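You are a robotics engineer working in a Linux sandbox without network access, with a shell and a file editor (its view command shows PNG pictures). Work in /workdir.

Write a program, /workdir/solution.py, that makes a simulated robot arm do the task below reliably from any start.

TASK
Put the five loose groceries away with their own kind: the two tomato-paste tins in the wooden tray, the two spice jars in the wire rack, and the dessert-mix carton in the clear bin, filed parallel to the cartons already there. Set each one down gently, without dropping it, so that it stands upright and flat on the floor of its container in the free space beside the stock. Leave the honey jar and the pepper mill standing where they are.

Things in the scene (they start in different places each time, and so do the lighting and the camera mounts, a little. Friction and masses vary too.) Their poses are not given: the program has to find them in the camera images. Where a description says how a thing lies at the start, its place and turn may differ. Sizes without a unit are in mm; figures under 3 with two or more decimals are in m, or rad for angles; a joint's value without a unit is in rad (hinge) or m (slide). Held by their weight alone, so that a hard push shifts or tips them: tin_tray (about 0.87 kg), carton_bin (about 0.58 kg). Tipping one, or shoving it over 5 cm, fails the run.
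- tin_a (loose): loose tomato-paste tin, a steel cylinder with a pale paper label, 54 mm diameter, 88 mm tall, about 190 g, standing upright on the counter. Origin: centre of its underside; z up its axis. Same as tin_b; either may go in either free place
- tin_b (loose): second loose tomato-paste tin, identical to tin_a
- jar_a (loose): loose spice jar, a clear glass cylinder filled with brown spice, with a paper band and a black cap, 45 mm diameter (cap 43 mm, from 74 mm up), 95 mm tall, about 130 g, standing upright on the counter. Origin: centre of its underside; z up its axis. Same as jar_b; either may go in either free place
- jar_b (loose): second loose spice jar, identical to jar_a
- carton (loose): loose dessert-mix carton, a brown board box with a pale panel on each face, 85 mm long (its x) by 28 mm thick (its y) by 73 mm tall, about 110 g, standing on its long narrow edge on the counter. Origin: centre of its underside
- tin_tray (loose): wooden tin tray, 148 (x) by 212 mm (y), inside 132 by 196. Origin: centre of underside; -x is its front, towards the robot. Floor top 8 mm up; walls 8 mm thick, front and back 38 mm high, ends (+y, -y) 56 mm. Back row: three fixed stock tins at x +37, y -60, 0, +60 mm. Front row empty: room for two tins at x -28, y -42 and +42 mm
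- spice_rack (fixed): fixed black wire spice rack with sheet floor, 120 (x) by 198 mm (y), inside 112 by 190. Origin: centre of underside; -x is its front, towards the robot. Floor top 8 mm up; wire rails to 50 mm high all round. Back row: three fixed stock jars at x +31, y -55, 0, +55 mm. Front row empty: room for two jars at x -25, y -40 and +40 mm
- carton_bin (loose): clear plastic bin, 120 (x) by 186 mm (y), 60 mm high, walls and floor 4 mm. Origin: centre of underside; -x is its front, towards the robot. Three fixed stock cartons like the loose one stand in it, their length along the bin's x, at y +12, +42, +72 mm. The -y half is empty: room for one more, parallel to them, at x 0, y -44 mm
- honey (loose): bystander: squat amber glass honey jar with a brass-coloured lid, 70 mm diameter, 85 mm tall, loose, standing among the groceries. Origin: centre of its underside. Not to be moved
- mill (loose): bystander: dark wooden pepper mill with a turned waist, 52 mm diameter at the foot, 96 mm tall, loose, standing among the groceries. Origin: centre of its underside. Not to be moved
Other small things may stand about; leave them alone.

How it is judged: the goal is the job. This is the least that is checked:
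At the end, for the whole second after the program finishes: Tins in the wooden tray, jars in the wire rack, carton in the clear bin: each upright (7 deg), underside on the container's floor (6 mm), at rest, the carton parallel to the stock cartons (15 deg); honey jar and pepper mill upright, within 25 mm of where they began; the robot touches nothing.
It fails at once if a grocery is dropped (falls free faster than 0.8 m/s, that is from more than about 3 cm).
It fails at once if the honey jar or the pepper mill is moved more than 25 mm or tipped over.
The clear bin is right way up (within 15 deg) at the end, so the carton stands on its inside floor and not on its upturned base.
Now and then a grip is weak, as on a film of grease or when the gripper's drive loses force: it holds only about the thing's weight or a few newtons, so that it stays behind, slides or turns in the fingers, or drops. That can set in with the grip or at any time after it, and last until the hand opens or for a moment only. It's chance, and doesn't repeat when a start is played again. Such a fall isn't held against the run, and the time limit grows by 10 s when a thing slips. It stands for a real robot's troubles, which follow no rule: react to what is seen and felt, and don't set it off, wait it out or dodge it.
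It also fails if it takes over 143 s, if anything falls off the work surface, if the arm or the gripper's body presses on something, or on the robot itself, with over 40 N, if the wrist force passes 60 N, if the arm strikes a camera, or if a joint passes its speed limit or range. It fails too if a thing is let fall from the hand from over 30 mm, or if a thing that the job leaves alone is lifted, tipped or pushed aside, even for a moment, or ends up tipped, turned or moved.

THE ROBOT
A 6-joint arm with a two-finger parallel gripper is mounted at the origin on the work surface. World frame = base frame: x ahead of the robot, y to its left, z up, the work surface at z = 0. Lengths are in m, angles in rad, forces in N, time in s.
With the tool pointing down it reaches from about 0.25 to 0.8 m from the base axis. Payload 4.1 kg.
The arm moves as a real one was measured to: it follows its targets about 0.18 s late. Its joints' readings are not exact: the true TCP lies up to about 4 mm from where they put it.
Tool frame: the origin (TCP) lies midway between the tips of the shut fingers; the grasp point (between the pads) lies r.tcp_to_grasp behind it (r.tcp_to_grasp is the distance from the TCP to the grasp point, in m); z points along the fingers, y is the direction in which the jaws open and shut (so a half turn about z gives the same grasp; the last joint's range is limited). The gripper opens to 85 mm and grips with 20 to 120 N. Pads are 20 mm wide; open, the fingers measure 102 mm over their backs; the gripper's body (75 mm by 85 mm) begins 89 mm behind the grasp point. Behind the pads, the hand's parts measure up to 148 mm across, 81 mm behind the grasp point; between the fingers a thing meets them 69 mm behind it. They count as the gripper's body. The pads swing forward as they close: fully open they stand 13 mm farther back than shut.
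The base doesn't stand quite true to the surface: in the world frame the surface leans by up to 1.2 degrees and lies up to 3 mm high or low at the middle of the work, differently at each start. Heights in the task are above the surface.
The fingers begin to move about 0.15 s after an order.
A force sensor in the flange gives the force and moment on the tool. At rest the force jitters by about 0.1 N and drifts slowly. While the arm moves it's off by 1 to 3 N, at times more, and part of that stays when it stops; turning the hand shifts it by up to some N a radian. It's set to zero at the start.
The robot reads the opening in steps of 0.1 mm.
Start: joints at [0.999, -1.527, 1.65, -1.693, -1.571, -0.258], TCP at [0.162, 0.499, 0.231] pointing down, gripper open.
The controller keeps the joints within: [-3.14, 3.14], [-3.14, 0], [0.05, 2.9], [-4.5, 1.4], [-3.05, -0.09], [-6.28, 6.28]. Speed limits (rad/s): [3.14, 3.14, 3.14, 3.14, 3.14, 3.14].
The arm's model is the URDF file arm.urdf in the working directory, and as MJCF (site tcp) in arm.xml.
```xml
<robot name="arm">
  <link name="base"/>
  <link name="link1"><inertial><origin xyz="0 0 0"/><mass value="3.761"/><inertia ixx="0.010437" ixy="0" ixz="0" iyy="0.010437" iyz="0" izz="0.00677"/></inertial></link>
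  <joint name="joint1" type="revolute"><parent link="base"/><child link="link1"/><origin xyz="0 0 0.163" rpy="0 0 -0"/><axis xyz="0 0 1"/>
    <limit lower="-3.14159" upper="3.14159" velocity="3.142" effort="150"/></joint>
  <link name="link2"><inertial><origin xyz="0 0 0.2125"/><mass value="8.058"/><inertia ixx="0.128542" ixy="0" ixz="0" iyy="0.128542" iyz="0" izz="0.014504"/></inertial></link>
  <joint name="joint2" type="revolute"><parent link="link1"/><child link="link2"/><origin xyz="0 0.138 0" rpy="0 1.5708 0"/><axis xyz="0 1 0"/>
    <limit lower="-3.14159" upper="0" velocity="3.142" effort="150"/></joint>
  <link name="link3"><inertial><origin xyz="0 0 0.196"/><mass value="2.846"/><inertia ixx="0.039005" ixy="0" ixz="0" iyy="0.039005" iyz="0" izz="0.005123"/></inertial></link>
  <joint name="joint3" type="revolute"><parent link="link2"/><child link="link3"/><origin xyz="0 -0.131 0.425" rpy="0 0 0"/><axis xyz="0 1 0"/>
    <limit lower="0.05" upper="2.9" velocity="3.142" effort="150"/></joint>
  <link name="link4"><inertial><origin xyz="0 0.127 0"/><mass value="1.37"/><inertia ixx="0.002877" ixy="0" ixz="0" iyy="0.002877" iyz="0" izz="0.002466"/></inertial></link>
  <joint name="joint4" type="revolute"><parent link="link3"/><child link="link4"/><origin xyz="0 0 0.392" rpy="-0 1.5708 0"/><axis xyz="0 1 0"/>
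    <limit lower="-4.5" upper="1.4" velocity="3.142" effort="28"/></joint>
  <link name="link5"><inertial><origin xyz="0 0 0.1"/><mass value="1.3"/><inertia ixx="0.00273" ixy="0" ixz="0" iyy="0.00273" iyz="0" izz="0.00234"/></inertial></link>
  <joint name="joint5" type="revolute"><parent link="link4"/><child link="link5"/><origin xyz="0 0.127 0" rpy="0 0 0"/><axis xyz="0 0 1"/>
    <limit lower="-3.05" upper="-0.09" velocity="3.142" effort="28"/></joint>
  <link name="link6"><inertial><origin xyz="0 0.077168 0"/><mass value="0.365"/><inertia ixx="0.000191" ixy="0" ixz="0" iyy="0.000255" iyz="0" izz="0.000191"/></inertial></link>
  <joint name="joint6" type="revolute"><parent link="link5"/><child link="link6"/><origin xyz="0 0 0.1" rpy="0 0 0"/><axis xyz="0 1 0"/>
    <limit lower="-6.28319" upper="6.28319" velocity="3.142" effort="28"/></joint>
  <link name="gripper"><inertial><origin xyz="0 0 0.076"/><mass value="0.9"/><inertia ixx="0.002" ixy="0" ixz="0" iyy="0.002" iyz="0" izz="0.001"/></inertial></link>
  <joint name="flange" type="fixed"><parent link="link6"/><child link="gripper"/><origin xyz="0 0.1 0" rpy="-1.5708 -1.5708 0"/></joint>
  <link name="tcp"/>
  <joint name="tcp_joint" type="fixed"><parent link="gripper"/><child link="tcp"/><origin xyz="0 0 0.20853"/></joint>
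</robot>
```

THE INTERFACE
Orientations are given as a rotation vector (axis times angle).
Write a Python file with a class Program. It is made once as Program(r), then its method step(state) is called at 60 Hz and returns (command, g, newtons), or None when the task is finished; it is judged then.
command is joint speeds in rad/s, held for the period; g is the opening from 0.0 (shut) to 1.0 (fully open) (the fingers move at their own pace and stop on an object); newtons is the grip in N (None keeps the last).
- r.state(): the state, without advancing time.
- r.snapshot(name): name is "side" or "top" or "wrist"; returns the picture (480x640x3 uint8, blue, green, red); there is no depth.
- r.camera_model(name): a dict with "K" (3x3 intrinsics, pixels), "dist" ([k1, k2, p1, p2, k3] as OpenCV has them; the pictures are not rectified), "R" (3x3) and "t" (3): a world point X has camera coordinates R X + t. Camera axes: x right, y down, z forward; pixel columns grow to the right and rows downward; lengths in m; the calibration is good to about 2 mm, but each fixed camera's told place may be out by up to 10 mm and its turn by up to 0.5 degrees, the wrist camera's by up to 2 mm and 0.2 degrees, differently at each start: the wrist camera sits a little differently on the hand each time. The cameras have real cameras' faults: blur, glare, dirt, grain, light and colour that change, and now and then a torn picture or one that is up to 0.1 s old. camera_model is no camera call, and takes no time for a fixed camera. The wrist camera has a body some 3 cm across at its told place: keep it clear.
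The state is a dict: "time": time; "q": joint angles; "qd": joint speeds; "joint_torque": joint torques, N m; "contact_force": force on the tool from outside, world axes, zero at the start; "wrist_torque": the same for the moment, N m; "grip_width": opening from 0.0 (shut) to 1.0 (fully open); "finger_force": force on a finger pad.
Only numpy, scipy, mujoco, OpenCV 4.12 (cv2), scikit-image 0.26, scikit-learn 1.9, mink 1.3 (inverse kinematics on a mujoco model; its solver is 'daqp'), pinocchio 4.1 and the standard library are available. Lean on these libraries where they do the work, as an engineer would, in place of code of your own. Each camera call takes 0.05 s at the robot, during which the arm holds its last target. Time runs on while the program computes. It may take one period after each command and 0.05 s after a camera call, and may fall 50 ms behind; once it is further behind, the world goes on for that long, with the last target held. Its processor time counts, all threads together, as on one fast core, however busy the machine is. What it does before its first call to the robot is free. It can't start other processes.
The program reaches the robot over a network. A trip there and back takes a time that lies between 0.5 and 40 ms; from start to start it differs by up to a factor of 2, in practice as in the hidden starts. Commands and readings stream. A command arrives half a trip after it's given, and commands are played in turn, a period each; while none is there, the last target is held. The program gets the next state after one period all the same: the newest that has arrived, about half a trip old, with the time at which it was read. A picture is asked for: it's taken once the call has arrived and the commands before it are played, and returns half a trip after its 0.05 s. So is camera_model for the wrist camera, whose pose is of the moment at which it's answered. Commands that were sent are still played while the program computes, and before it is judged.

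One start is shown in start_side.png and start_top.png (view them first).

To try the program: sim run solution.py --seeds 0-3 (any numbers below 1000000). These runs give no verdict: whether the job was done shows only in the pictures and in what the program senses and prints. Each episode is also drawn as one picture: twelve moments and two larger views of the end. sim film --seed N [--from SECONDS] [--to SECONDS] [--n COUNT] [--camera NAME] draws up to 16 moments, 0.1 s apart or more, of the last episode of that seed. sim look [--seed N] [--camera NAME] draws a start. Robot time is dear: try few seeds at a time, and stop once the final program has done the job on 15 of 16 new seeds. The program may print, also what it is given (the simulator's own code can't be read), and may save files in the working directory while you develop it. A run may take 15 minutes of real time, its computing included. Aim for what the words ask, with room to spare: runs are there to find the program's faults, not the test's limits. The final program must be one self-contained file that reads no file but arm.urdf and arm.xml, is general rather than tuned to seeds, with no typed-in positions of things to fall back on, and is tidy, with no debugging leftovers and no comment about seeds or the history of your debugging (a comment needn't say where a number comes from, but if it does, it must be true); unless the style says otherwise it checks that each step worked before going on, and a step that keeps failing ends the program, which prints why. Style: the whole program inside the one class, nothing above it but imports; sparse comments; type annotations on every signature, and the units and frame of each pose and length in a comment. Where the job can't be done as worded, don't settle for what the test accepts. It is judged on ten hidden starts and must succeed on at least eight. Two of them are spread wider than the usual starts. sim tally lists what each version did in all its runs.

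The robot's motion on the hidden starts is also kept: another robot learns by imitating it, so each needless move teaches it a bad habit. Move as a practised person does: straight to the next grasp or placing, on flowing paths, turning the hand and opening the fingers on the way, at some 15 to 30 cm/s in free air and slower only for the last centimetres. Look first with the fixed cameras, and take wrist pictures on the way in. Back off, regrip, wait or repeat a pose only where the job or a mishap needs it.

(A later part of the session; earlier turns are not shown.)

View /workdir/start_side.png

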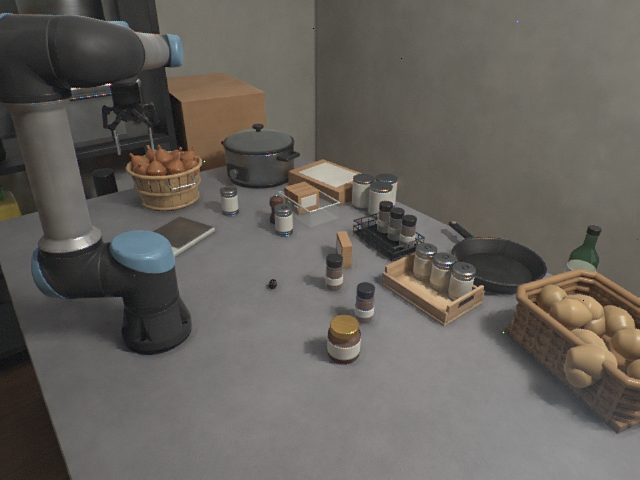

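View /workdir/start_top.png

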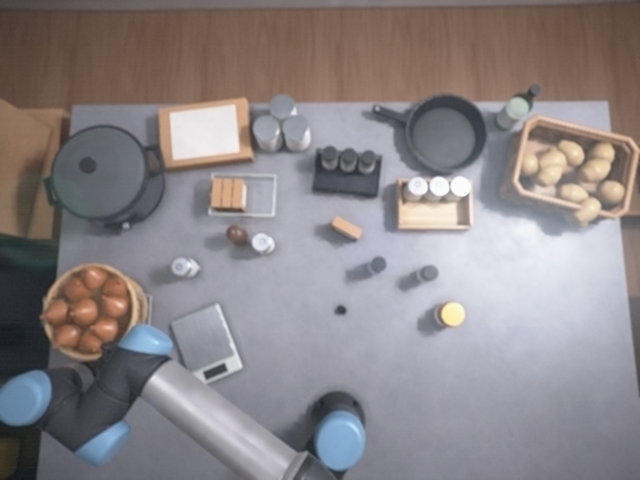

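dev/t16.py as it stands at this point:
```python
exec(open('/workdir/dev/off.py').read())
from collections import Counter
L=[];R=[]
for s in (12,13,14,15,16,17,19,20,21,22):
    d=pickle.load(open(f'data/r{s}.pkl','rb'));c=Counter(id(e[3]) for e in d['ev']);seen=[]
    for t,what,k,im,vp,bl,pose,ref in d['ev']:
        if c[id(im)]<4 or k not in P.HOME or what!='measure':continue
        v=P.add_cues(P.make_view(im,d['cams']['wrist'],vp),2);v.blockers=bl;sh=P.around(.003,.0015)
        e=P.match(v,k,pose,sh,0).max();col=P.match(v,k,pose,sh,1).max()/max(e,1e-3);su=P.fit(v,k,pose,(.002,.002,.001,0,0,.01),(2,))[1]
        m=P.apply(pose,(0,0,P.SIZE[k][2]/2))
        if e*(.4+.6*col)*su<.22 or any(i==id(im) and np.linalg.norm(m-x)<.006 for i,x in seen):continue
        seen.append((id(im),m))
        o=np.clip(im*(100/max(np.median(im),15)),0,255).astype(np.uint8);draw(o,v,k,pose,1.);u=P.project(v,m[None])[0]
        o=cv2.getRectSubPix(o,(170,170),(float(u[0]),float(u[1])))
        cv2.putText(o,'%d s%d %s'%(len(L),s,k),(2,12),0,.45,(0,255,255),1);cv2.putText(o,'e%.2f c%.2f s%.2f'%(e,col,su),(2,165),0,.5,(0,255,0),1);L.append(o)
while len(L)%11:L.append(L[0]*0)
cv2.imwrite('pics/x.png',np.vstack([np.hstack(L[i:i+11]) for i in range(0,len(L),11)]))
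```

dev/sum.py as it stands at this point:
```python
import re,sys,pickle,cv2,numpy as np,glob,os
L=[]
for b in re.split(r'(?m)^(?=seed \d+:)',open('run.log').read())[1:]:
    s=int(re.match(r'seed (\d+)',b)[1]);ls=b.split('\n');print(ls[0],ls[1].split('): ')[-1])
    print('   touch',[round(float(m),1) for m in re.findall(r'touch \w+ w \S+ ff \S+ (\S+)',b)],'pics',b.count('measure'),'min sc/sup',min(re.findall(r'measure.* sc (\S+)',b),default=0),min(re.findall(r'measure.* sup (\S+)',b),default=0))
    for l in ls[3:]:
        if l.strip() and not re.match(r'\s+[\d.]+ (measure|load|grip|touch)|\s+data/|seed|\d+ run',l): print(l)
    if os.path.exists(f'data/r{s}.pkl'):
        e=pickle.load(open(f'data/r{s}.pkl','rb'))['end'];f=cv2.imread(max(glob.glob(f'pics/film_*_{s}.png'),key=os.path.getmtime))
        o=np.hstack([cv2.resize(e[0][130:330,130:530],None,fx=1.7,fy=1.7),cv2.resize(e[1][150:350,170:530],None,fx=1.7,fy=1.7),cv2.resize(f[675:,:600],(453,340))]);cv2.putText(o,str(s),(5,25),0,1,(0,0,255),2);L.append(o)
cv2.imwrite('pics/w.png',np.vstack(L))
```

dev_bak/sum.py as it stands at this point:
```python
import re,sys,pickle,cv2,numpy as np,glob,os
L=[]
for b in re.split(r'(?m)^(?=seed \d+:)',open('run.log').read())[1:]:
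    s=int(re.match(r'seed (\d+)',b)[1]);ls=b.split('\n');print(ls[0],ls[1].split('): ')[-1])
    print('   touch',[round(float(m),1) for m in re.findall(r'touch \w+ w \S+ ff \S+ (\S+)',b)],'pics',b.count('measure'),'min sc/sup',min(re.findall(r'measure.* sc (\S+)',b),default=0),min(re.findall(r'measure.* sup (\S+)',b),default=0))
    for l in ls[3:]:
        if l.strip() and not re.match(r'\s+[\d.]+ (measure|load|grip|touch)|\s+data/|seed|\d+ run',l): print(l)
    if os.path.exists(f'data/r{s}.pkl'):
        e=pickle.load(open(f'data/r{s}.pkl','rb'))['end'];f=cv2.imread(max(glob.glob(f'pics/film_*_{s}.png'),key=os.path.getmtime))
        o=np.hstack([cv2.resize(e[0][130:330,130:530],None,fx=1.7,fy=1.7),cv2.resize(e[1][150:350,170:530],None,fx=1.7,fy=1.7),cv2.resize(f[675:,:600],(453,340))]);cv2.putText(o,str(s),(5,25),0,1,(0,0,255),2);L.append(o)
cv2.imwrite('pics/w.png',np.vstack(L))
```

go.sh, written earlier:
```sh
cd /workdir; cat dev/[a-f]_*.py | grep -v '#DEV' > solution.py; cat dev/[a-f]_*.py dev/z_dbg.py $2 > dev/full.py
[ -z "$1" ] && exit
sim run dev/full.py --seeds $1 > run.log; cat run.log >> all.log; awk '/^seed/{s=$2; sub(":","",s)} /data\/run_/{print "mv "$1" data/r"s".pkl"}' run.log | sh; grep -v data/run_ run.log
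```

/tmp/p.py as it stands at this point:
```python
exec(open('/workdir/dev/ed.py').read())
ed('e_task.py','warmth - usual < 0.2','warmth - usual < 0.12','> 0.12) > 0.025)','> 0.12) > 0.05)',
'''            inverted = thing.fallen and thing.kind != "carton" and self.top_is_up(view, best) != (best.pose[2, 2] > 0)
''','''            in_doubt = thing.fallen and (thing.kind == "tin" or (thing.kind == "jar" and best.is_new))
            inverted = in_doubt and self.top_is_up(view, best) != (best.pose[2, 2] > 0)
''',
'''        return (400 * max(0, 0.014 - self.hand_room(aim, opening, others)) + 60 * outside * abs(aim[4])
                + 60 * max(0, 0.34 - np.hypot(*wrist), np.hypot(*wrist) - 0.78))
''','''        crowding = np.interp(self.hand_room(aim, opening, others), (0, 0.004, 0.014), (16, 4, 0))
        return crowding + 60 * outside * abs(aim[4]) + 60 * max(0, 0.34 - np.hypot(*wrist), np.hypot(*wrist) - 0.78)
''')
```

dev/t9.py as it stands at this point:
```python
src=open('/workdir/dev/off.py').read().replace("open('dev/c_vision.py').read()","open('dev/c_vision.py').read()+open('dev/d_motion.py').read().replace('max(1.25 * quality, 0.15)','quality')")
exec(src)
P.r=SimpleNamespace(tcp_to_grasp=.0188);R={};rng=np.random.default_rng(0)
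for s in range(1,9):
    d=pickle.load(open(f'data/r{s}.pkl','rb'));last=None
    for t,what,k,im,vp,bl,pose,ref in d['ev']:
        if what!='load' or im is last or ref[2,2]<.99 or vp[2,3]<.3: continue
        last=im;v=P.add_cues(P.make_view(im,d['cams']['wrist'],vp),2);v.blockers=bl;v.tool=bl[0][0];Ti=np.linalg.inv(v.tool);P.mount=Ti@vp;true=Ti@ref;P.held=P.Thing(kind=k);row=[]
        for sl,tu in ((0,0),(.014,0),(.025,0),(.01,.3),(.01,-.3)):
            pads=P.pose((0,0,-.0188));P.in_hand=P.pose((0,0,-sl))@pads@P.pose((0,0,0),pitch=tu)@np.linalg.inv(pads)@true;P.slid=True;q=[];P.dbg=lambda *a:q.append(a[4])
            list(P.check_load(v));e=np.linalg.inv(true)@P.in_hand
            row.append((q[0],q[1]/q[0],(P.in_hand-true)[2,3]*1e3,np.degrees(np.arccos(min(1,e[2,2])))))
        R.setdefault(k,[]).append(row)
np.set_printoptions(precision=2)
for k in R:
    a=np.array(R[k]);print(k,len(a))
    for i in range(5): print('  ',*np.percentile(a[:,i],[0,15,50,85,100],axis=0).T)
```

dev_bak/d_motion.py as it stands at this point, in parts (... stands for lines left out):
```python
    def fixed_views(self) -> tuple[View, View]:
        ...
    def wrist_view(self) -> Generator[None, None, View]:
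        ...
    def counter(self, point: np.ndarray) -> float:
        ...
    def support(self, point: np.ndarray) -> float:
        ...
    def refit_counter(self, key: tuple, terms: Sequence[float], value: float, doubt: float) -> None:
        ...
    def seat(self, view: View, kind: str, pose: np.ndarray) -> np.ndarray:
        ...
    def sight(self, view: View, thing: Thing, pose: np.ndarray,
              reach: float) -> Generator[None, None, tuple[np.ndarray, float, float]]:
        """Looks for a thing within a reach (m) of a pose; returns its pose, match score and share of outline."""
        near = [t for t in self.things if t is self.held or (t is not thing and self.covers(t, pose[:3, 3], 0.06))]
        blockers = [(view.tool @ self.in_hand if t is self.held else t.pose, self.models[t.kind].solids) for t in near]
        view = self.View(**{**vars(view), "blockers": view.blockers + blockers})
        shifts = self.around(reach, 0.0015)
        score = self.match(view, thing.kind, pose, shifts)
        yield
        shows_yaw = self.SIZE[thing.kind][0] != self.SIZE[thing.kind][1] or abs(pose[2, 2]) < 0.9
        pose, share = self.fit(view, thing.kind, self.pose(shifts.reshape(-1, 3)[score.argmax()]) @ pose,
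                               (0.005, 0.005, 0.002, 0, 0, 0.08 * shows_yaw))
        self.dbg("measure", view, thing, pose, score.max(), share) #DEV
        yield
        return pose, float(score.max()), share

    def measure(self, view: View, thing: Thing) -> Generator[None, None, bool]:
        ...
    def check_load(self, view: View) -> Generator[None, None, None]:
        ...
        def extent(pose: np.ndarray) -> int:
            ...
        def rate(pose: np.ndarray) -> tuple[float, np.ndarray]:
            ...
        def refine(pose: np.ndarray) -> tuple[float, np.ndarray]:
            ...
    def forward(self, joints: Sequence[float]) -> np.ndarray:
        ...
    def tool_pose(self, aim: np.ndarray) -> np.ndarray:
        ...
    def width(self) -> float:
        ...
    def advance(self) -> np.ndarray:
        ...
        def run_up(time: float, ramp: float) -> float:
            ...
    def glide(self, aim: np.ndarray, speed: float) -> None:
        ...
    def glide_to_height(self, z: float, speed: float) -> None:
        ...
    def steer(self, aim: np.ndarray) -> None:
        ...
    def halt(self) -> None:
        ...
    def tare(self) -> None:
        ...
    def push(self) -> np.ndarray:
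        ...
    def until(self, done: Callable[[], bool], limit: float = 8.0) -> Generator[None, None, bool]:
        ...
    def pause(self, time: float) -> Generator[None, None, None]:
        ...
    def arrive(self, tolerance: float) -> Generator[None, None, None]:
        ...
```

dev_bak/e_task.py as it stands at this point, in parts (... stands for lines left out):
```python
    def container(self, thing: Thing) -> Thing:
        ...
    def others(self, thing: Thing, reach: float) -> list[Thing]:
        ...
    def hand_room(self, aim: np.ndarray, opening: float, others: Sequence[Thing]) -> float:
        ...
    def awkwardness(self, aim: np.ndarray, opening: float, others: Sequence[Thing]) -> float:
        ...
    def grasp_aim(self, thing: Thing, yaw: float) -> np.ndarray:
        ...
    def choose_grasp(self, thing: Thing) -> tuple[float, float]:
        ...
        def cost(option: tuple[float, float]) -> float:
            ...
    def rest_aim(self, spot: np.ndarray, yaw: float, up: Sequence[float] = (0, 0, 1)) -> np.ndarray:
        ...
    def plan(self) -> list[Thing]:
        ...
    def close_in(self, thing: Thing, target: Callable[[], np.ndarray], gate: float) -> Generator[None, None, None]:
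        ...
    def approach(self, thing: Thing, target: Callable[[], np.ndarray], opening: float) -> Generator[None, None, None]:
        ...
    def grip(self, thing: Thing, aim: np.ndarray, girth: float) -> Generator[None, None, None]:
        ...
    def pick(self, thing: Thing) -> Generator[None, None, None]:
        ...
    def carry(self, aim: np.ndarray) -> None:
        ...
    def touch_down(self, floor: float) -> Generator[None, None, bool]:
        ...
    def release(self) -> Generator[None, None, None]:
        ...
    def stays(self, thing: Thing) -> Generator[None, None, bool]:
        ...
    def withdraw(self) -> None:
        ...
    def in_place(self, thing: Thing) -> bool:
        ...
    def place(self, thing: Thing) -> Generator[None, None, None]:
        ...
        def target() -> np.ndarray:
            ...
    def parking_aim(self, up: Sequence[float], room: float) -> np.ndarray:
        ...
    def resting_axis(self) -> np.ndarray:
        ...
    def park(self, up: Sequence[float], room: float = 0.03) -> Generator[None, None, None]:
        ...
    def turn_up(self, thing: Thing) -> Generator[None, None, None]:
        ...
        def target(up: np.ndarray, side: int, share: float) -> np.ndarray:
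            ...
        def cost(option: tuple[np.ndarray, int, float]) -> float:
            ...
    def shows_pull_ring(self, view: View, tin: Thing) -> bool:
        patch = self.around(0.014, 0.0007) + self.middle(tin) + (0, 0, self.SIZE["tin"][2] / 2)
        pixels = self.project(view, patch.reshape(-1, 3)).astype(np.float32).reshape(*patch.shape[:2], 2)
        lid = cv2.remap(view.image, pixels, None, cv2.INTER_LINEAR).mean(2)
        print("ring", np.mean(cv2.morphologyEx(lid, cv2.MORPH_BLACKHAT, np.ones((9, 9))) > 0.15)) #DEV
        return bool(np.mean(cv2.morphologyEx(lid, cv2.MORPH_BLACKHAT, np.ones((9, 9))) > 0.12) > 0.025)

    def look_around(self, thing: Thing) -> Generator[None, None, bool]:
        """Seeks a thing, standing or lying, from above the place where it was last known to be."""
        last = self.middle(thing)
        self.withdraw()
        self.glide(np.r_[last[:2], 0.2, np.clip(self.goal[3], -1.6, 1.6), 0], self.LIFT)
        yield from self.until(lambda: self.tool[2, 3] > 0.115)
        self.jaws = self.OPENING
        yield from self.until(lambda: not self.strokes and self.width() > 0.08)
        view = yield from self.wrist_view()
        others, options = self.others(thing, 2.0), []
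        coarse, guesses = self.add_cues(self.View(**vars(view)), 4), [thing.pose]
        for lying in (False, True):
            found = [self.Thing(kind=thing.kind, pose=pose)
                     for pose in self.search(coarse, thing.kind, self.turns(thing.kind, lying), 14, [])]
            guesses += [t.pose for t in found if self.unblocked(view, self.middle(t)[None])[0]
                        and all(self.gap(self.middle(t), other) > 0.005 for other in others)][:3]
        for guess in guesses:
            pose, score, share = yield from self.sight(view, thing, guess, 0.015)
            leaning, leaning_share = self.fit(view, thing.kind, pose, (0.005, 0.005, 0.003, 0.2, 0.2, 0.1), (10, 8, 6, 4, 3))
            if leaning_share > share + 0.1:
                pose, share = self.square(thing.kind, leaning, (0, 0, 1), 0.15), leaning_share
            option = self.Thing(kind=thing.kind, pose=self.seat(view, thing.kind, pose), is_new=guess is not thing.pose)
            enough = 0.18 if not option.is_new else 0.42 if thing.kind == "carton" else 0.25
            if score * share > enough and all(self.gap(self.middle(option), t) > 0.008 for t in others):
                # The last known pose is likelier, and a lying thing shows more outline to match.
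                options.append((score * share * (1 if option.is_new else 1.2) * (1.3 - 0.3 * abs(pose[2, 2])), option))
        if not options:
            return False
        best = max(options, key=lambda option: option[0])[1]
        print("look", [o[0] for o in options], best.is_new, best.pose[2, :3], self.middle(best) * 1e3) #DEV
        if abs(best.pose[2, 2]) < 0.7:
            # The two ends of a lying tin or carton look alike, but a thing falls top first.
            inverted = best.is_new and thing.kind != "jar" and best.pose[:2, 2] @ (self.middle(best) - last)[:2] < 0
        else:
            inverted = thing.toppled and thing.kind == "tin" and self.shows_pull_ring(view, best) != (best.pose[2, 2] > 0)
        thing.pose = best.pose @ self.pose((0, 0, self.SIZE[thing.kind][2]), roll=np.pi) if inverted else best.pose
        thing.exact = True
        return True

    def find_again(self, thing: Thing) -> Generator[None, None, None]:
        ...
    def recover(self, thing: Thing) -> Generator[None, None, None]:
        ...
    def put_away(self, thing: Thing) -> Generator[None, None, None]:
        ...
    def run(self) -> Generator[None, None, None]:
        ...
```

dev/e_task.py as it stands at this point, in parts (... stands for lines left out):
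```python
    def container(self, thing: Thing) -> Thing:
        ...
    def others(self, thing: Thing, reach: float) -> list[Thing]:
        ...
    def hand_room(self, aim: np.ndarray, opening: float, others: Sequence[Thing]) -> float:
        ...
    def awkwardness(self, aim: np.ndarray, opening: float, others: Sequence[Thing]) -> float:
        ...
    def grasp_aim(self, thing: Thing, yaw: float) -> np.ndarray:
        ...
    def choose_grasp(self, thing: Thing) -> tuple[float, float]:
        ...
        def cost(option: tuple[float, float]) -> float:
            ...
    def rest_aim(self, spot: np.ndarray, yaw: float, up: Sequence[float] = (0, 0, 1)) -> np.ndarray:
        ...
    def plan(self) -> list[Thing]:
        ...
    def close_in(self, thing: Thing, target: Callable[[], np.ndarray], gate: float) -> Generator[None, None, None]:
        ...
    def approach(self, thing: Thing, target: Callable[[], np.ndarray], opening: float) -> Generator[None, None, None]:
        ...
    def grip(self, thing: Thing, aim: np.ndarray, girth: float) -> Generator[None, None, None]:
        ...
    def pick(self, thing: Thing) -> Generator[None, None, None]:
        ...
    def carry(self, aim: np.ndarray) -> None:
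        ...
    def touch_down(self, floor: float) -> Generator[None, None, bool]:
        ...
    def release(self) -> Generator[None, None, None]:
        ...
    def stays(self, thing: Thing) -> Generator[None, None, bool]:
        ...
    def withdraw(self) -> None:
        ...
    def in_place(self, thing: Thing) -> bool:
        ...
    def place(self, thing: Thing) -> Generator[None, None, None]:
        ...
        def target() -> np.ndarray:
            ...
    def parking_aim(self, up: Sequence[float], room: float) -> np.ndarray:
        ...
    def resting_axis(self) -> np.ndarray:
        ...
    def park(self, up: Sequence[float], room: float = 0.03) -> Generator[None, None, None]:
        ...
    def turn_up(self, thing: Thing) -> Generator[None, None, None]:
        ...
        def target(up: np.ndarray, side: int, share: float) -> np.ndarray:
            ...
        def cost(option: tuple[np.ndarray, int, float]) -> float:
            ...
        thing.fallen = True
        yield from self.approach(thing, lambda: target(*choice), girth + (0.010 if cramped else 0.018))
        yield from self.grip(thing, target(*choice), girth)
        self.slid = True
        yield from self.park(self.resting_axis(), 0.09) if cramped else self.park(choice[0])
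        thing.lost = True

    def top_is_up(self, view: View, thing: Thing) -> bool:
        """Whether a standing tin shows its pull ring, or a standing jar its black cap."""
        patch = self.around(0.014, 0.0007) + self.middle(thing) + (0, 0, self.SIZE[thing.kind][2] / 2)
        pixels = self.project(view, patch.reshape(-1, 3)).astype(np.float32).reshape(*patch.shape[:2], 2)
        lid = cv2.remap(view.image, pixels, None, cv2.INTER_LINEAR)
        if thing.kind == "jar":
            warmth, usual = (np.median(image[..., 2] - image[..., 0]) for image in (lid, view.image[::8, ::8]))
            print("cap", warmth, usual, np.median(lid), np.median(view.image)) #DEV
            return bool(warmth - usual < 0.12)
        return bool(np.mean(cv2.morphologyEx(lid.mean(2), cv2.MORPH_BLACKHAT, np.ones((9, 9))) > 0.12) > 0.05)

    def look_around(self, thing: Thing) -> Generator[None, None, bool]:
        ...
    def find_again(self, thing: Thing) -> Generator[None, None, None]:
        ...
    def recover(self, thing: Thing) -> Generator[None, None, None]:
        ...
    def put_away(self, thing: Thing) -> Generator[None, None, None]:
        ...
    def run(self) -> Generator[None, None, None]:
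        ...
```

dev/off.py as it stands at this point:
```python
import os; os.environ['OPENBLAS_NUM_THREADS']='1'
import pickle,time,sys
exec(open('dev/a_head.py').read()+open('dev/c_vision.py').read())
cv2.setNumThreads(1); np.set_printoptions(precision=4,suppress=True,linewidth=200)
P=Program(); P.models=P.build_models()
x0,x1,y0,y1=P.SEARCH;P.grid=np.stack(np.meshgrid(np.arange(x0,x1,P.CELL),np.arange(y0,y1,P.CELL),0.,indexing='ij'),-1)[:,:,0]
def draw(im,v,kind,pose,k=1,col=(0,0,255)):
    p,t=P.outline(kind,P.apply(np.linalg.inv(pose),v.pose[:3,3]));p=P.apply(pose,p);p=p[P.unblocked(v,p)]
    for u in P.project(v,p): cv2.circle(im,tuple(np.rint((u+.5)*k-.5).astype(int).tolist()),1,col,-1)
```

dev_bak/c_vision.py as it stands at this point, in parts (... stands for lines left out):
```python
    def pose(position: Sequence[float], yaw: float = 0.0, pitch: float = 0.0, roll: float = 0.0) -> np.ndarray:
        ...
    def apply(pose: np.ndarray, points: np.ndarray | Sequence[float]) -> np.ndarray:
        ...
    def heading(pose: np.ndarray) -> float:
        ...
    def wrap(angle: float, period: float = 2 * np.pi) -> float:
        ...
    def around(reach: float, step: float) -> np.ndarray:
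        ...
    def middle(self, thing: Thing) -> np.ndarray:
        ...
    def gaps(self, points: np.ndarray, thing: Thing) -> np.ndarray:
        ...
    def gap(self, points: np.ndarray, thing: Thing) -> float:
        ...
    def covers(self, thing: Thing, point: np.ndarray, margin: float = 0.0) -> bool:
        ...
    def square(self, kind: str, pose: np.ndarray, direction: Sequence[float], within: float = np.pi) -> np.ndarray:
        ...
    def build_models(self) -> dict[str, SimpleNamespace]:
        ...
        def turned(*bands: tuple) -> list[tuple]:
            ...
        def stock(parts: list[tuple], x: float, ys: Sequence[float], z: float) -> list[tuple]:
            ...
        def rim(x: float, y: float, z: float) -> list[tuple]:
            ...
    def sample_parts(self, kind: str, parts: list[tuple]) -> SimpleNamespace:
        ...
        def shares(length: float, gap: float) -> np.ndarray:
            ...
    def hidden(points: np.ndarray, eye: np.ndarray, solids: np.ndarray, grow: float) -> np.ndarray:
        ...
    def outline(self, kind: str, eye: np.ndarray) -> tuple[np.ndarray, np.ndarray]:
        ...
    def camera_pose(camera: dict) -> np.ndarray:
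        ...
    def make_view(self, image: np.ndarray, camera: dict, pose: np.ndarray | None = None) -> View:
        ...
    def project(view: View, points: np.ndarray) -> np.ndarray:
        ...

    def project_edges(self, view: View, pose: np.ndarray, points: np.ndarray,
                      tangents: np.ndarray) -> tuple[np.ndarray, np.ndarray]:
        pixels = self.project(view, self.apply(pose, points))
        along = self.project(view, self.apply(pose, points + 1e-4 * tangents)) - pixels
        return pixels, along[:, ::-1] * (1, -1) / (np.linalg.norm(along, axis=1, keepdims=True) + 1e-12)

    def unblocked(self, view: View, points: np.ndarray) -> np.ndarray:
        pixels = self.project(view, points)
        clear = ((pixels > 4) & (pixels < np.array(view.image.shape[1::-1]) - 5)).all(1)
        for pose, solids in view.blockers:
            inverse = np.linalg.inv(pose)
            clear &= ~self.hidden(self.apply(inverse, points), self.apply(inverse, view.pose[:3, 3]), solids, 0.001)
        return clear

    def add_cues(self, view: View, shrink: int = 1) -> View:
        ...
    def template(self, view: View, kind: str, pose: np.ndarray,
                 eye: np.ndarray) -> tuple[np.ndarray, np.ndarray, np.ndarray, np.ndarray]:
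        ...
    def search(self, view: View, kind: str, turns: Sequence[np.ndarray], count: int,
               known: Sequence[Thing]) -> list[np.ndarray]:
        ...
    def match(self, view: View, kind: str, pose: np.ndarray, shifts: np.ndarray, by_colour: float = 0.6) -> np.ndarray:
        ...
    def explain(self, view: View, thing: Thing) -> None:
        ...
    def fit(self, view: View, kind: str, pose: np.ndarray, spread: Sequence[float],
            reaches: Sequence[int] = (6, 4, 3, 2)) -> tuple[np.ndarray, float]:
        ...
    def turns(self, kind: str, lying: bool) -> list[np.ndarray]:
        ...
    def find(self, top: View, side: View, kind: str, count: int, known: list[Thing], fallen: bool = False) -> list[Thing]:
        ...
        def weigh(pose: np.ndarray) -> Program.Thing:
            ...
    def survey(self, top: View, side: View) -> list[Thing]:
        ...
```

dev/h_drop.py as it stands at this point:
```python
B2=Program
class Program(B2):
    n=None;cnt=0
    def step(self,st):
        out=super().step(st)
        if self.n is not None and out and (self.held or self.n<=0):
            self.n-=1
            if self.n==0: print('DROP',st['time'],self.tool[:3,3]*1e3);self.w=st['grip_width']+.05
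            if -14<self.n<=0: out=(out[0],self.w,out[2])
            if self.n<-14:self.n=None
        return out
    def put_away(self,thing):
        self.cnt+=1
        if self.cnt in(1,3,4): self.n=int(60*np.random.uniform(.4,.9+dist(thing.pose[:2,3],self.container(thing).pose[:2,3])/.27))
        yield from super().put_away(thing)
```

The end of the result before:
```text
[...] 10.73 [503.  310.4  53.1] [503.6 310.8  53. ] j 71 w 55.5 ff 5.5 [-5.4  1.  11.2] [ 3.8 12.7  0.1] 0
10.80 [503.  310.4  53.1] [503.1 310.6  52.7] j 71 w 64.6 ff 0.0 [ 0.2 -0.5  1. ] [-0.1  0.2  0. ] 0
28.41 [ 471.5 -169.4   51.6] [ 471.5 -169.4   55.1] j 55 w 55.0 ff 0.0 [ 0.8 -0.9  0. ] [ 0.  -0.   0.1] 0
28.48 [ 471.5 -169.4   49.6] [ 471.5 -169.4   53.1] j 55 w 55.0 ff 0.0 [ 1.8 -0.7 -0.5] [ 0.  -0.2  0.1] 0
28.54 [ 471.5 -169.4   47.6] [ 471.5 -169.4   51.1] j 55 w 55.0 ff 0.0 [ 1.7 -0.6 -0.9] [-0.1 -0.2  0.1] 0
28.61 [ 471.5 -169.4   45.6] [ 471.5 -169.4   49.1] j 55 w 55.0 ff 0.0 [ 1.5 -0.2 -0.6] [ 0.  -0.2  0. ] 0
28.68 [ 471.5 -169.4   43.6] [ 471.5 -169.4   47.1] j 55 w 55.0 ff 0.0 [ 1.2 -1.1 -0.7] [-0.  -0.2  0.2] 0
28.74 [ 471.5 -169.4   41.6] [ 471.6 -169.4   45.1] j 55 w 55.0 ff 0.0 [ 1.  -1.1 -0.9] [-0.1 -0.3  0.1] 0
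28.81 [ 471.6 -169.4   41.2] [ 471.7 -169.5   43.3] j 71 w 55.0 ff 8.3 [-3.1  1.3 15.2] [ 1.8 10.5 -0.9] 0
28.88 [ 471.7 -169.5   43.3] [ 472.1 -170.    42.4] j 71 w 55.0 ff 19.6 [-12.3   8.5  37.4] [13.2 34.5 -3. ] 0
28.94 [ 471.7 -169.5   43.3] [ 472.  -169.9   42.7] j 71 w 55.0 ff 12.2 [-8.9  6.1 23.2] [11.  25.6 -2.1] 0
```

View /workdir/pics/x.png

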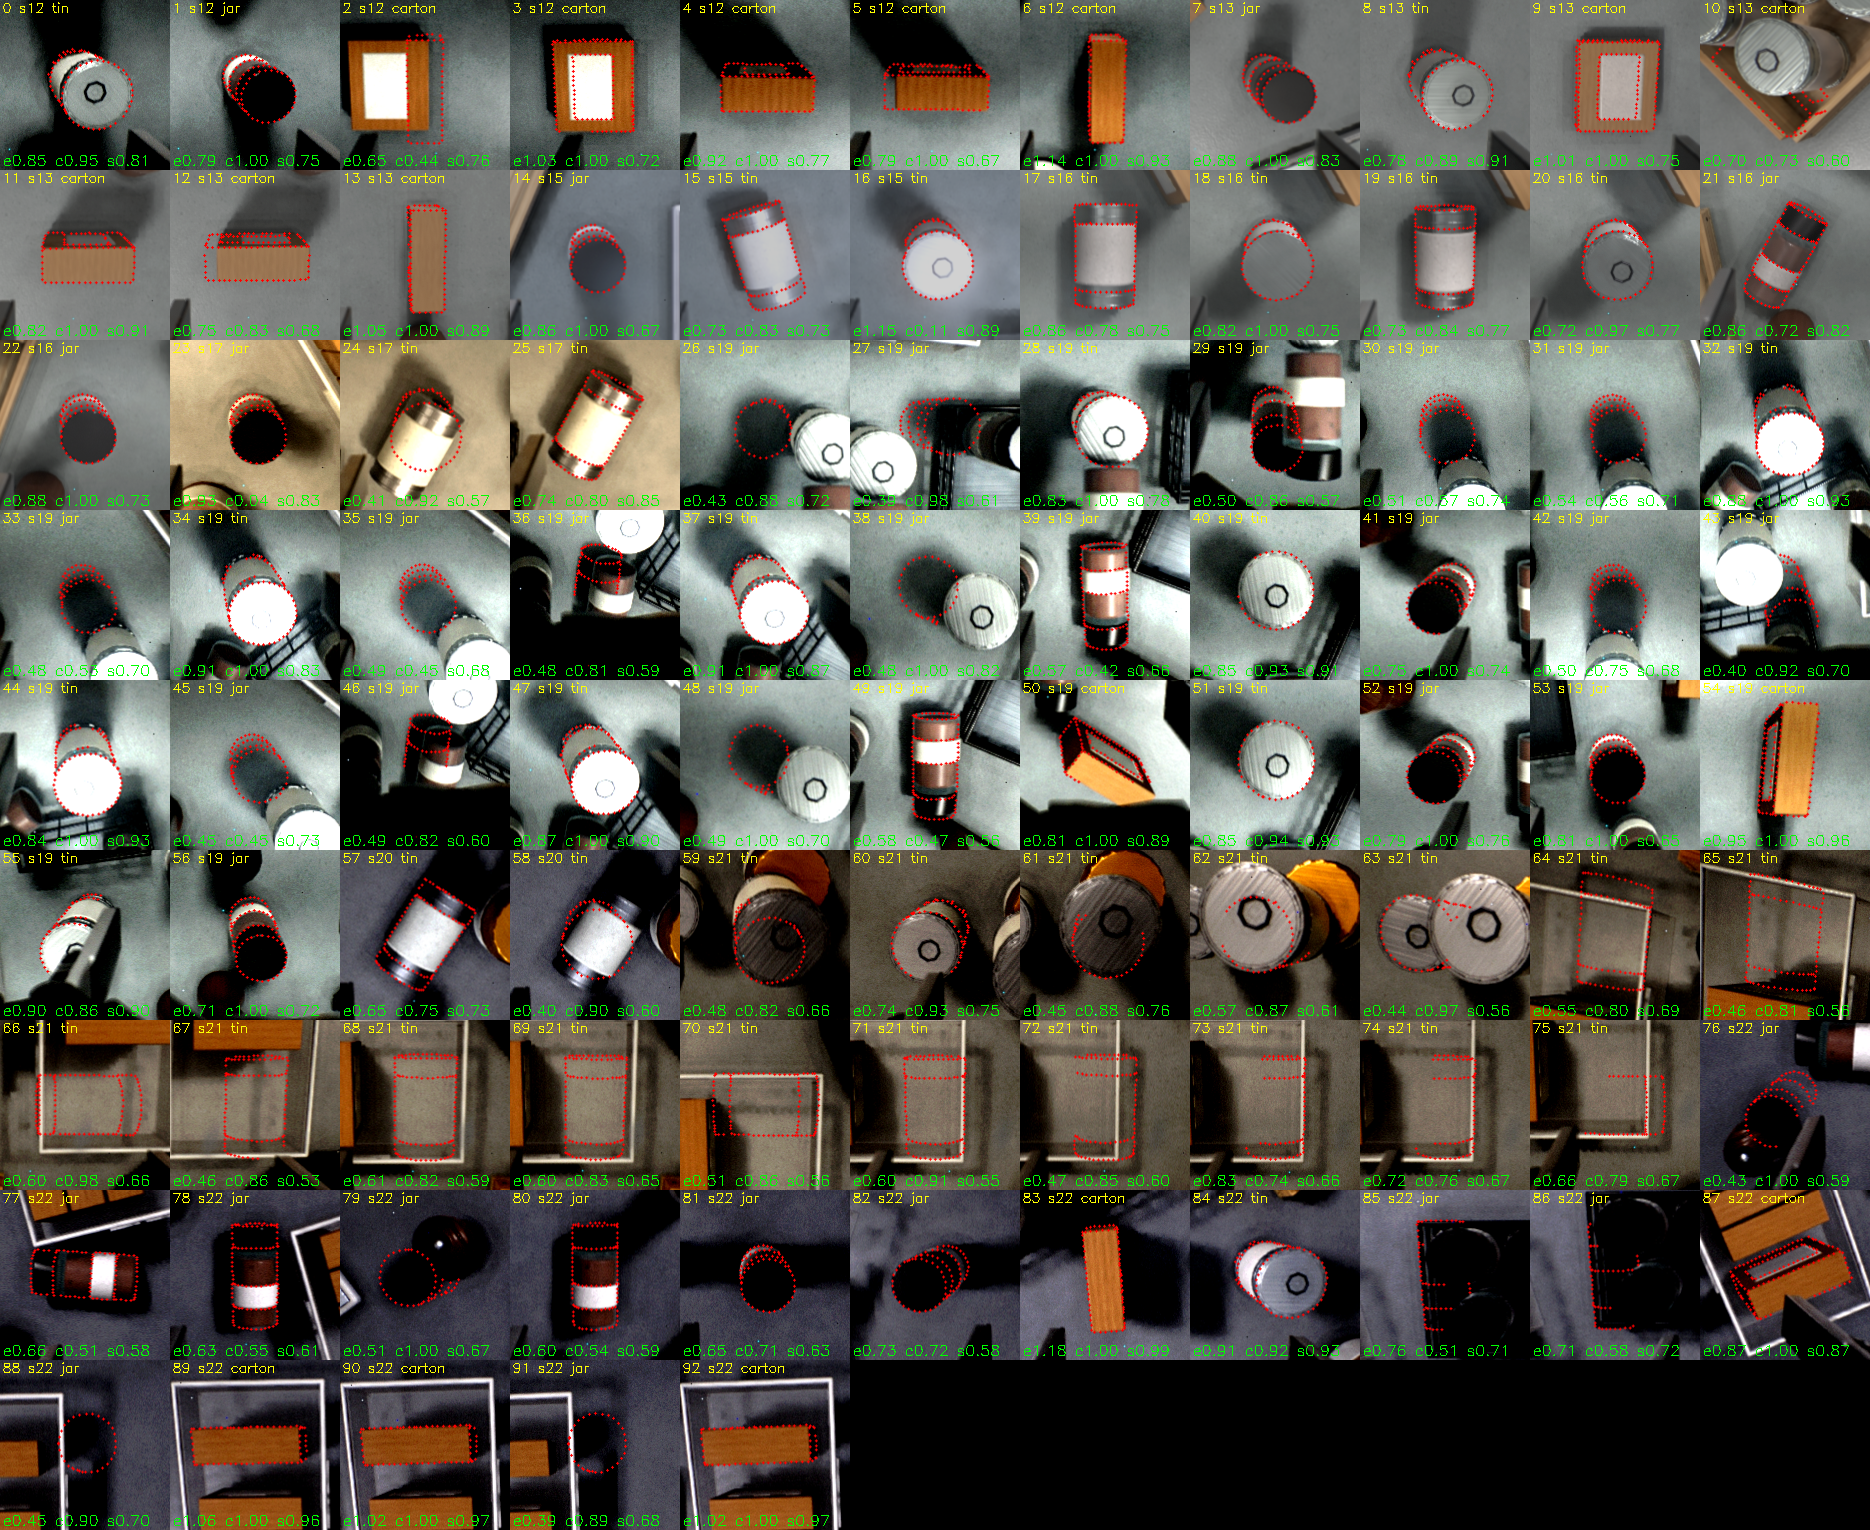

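```bash
cd /workdir; cat > /tmp/p.py <<'E'
exec(open('/workdir/dev/ed.py').read())
ed('d_motion.py','''        shifts = self.around(reach, 0.0015)
        score = self.match(view, thing.kind, pose, shifts)
''','''        shifts, lying = self.around(reach, 0.0015), abs(pose[2, 2]) < 0.9
        score = self.match(view, thing.kind, pose, shifts, 0.1 if lying else 0.6)
''','''self.SIZE[thing.kind][1] or abs(pose[2, 2]) < 0.9''','''self.SIZE[thing.kind][1] or lying''')
ed('e_task.py',
('''            enough = 0.18''','''        if not options:'''),
'''            score = self.match(view, thing.kind, pose, self.around(0.003, 0.0015), 0.0).max()
            if thing.kind == "carton":
                credible = score > (0.75 if option.is_new else 0.6)
            elif abs(pose[2, 2]) > 0.7:
                credible = score > (0.6 if option.is_new else 0.52)
            else:
                credible = score > 0.45 and self.shows_label(view, thing.kind, pose)
            if credible and share > 0.45 and all(self.gap(self.middle(option), t) > 0.008 for t in others):
                # The last known pose is likelier, and a lying thing shows more outline to match.
                options.append((score * share * (1 if option.is_new else 1.2) * (1.3 - 0.3 * abs(pose[2, 2])), option))
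''',
'pose, score, share = yield from self.sight(view, thing, guess','pose, _, share = yield from self.sight(view, thing, guess',
'''    def top_is_up(''','''    def shows_label(self, view: View, kind: str, pose: np.ndarray) -> bool:
        """Whether the paper band of a lying tin or jar stands out from what is around it."""
        label = self.apply(pose, (0, 0, 0.030)) + (0, 0, self.SIZE[kind][0] / 2)
        paper, surround = (self.patch(view, label, reach).mean(2) for reach in (0.008, 0.06))
        return bool(np.median(paper) > np.percentile(surround, 65) + 0.15)

    def top_is_up(''',
('''        patch = self.around(0.014''','''        if thing.kind == "jar":
            warmth'''),'''        lid = self.patch(view, self.middle(thing) + (0, 0, self.SIZE[thing.kind][2] / 2), 0.014)
''')
ed('c_vision.py','''    def unblocked(''','''    def patch(self, view: View, centre: np.ndarray, reach: float) -> np.ndarray:
        """The picture of a level square round a world point (m)."""
        points = centre + self.around(reach, reach / 20)
        pixels = self.project(view, points.reshape(-1, 3)).astype(np.float32).reshape(*points.shape[:2], 2)
        return cv2.remap(view.image, pixels, None, cv2.INTER_LINEAR)

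    def unblocked(''')
s=open('/workdir/dev/t16.py').read()
s=s.replace("        o=np.clip","""        if abs(pose[2,2])<.7 and k!='carton':
            lab=P.apply(pose,(0,0,.03))+(0,0,P.SIZE[k][0]/2);a,b=(P.patch(v,lab,r).mean(2) for r in (.008,.06));print(len(L),'%.2f'%(np.median(a)-np.percentile(b,65)),end='; ')
        o=np.clip""");open('/workdir/dev/t16.py','w').write(s)
E
python3 /tmp/p.py; python3 dev/t16.py; sed -i 's/self.cnt in(1,3,4)/self.cnt in(3,)/' dev/h_drop.py; sh dev/go.sh 23-26 dev/h_drop.py >/dev/null; python3 dev/sum.py
```

View /workdir/pics/w.png

```text
15 0.37; 17 0.32; 19 0.36; 21 0.44; 25 0.52; 36 -0.14; 39 0.79; 46 -0.07; 49 0.73; 57 0.75; 64 0.19; 65 0.20; 66 0.18; 67 0.06; 68 0.21; 69 0.19; 70 -0.07; 71 0.11; 72 0.07; 73 0.08; 74 0.14; 75 0.19; 77 1.09; 78 1.18; 80 1.05; 85 -0.94; 86 -0.98; seed 23: ran (44.64 s, 1.93 s of it while the program computed) {'wrist_N': 36.5, 'joint_speed': 0.27}
   touch [3.9, 3.5, -0.2, 1.1] pics 31 min sc/sup 0.15 0.11
    carton: the grip is weak
       at 11.9917
    carton: the grip is weak
       at 13.4917
    DROP 22.3417 [ 585.3 -296.9  183.4]
    jar: it slipped out of the fingers
       at 22.5583
    Stopped: a jar is not to be found.
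seed 24: ran (42.68 s, 2.11 s of it while the program computed) {'wrist_N': 11.07, 'joint_speed': 0.26}
   touch [-1.2, -0.3] pics 32 min sc/sup 0.14 0.10
    DROP 21.0083 [625.  -21.9 177.7]
    jar: it slipped out of the fingers
       at 21.2333
    Stopped: a jar is not to be found.
seed 25: ran (41.42 s, 0.98 s of it while the program computed) {'wrist_N': 21.43, 'joint_speed': 0.34}
   touch [0.4, -2.0, -2.9, -0.0, 2.8, -0.0] pics 26 min sc/sup 0.27 0.00
    DROP 20.6167 [479.2 114.  158. ]
    carton: it slipped out of the fingers
       at 20.8333
    look [np.float64(0.8518171310424805)] True [-0.  0.  1.] [532.6  56.4  41.6]
    jar: the grip is weak
       at 24.55
    tin: the grip is weak
       at 32.775
seed 26: ran (71.13 s, 2.27 s of it while the program computed) {'wrist_N': 57.26, 'joint_speed': 0.41}
   touch [0.4, -1.2] pics 122 min sc/sup 0.16 0.00
    DROP 18.7 [493.7 296.3 146.5]
    tin: it slipped out of the fingers
       at 18.9167
    look [np.float64(0.789822393655777)] True [0. 1. 0.] [525.2 287.5  26.8]
    tin: the fingers came down on something
       at 30.475
    look [np.float64(0.8030114471912384), np.float64(0.6914387583732605)] False [0. 1. 0.] [526.9 289.6  25.4]
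    tin: the fingers came down on something
       at 35.3667
    look [np.float64(0.8682663142681122), np.float64(0.7343007802963257)] False [0. 1. 0.] [526.9 289.4  25.8]
    tin: the fingers came down on something
       at 40.2583
    look [np.float64(0.861516273021698), np.float64(0.7403542995452881)] False [0. 1. 0.] [527.  289.5  25.9]
    tin: the fingers came down on something
       at 45.1417
    look [np.float64(0.8541200757026672), np.float64(0.7159362018108368)] False [0. 1. 0.] [527.  289.6  25.8]
    tin: the fingers came down on something
       at 50.0583
    look [np.float64(0.8917007267475129), np.float64(0.7281499385833741)] False [0. 1. 0.] [527.1 289.4  26. ]
    tin: the fingers came down on something
       at 54.9583
    look [np.float64(0.806502115726471), np.float64(0.7028071999549866)] False [0. 1. 0.] [527.  289.4  25.9]
    tin: the fingers came down on something
       at 59.8667
    look [np.float64(0.8007686913013459), np.float64(0.6651219427585602)] False [0. 1. 0.] [527.  289.5  25.7]
    tin: the fingers came down on something
       at 64.775
    look [np.float64(0.879713249206543), np.float64(0.7244922876358032)] False [0. 1. 0.] [527.  289.6  25.9]
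    tin: the fingers came down on something
       at 69.6583
    Stopped: a tin could not be put away: the fingers came down on something.
```

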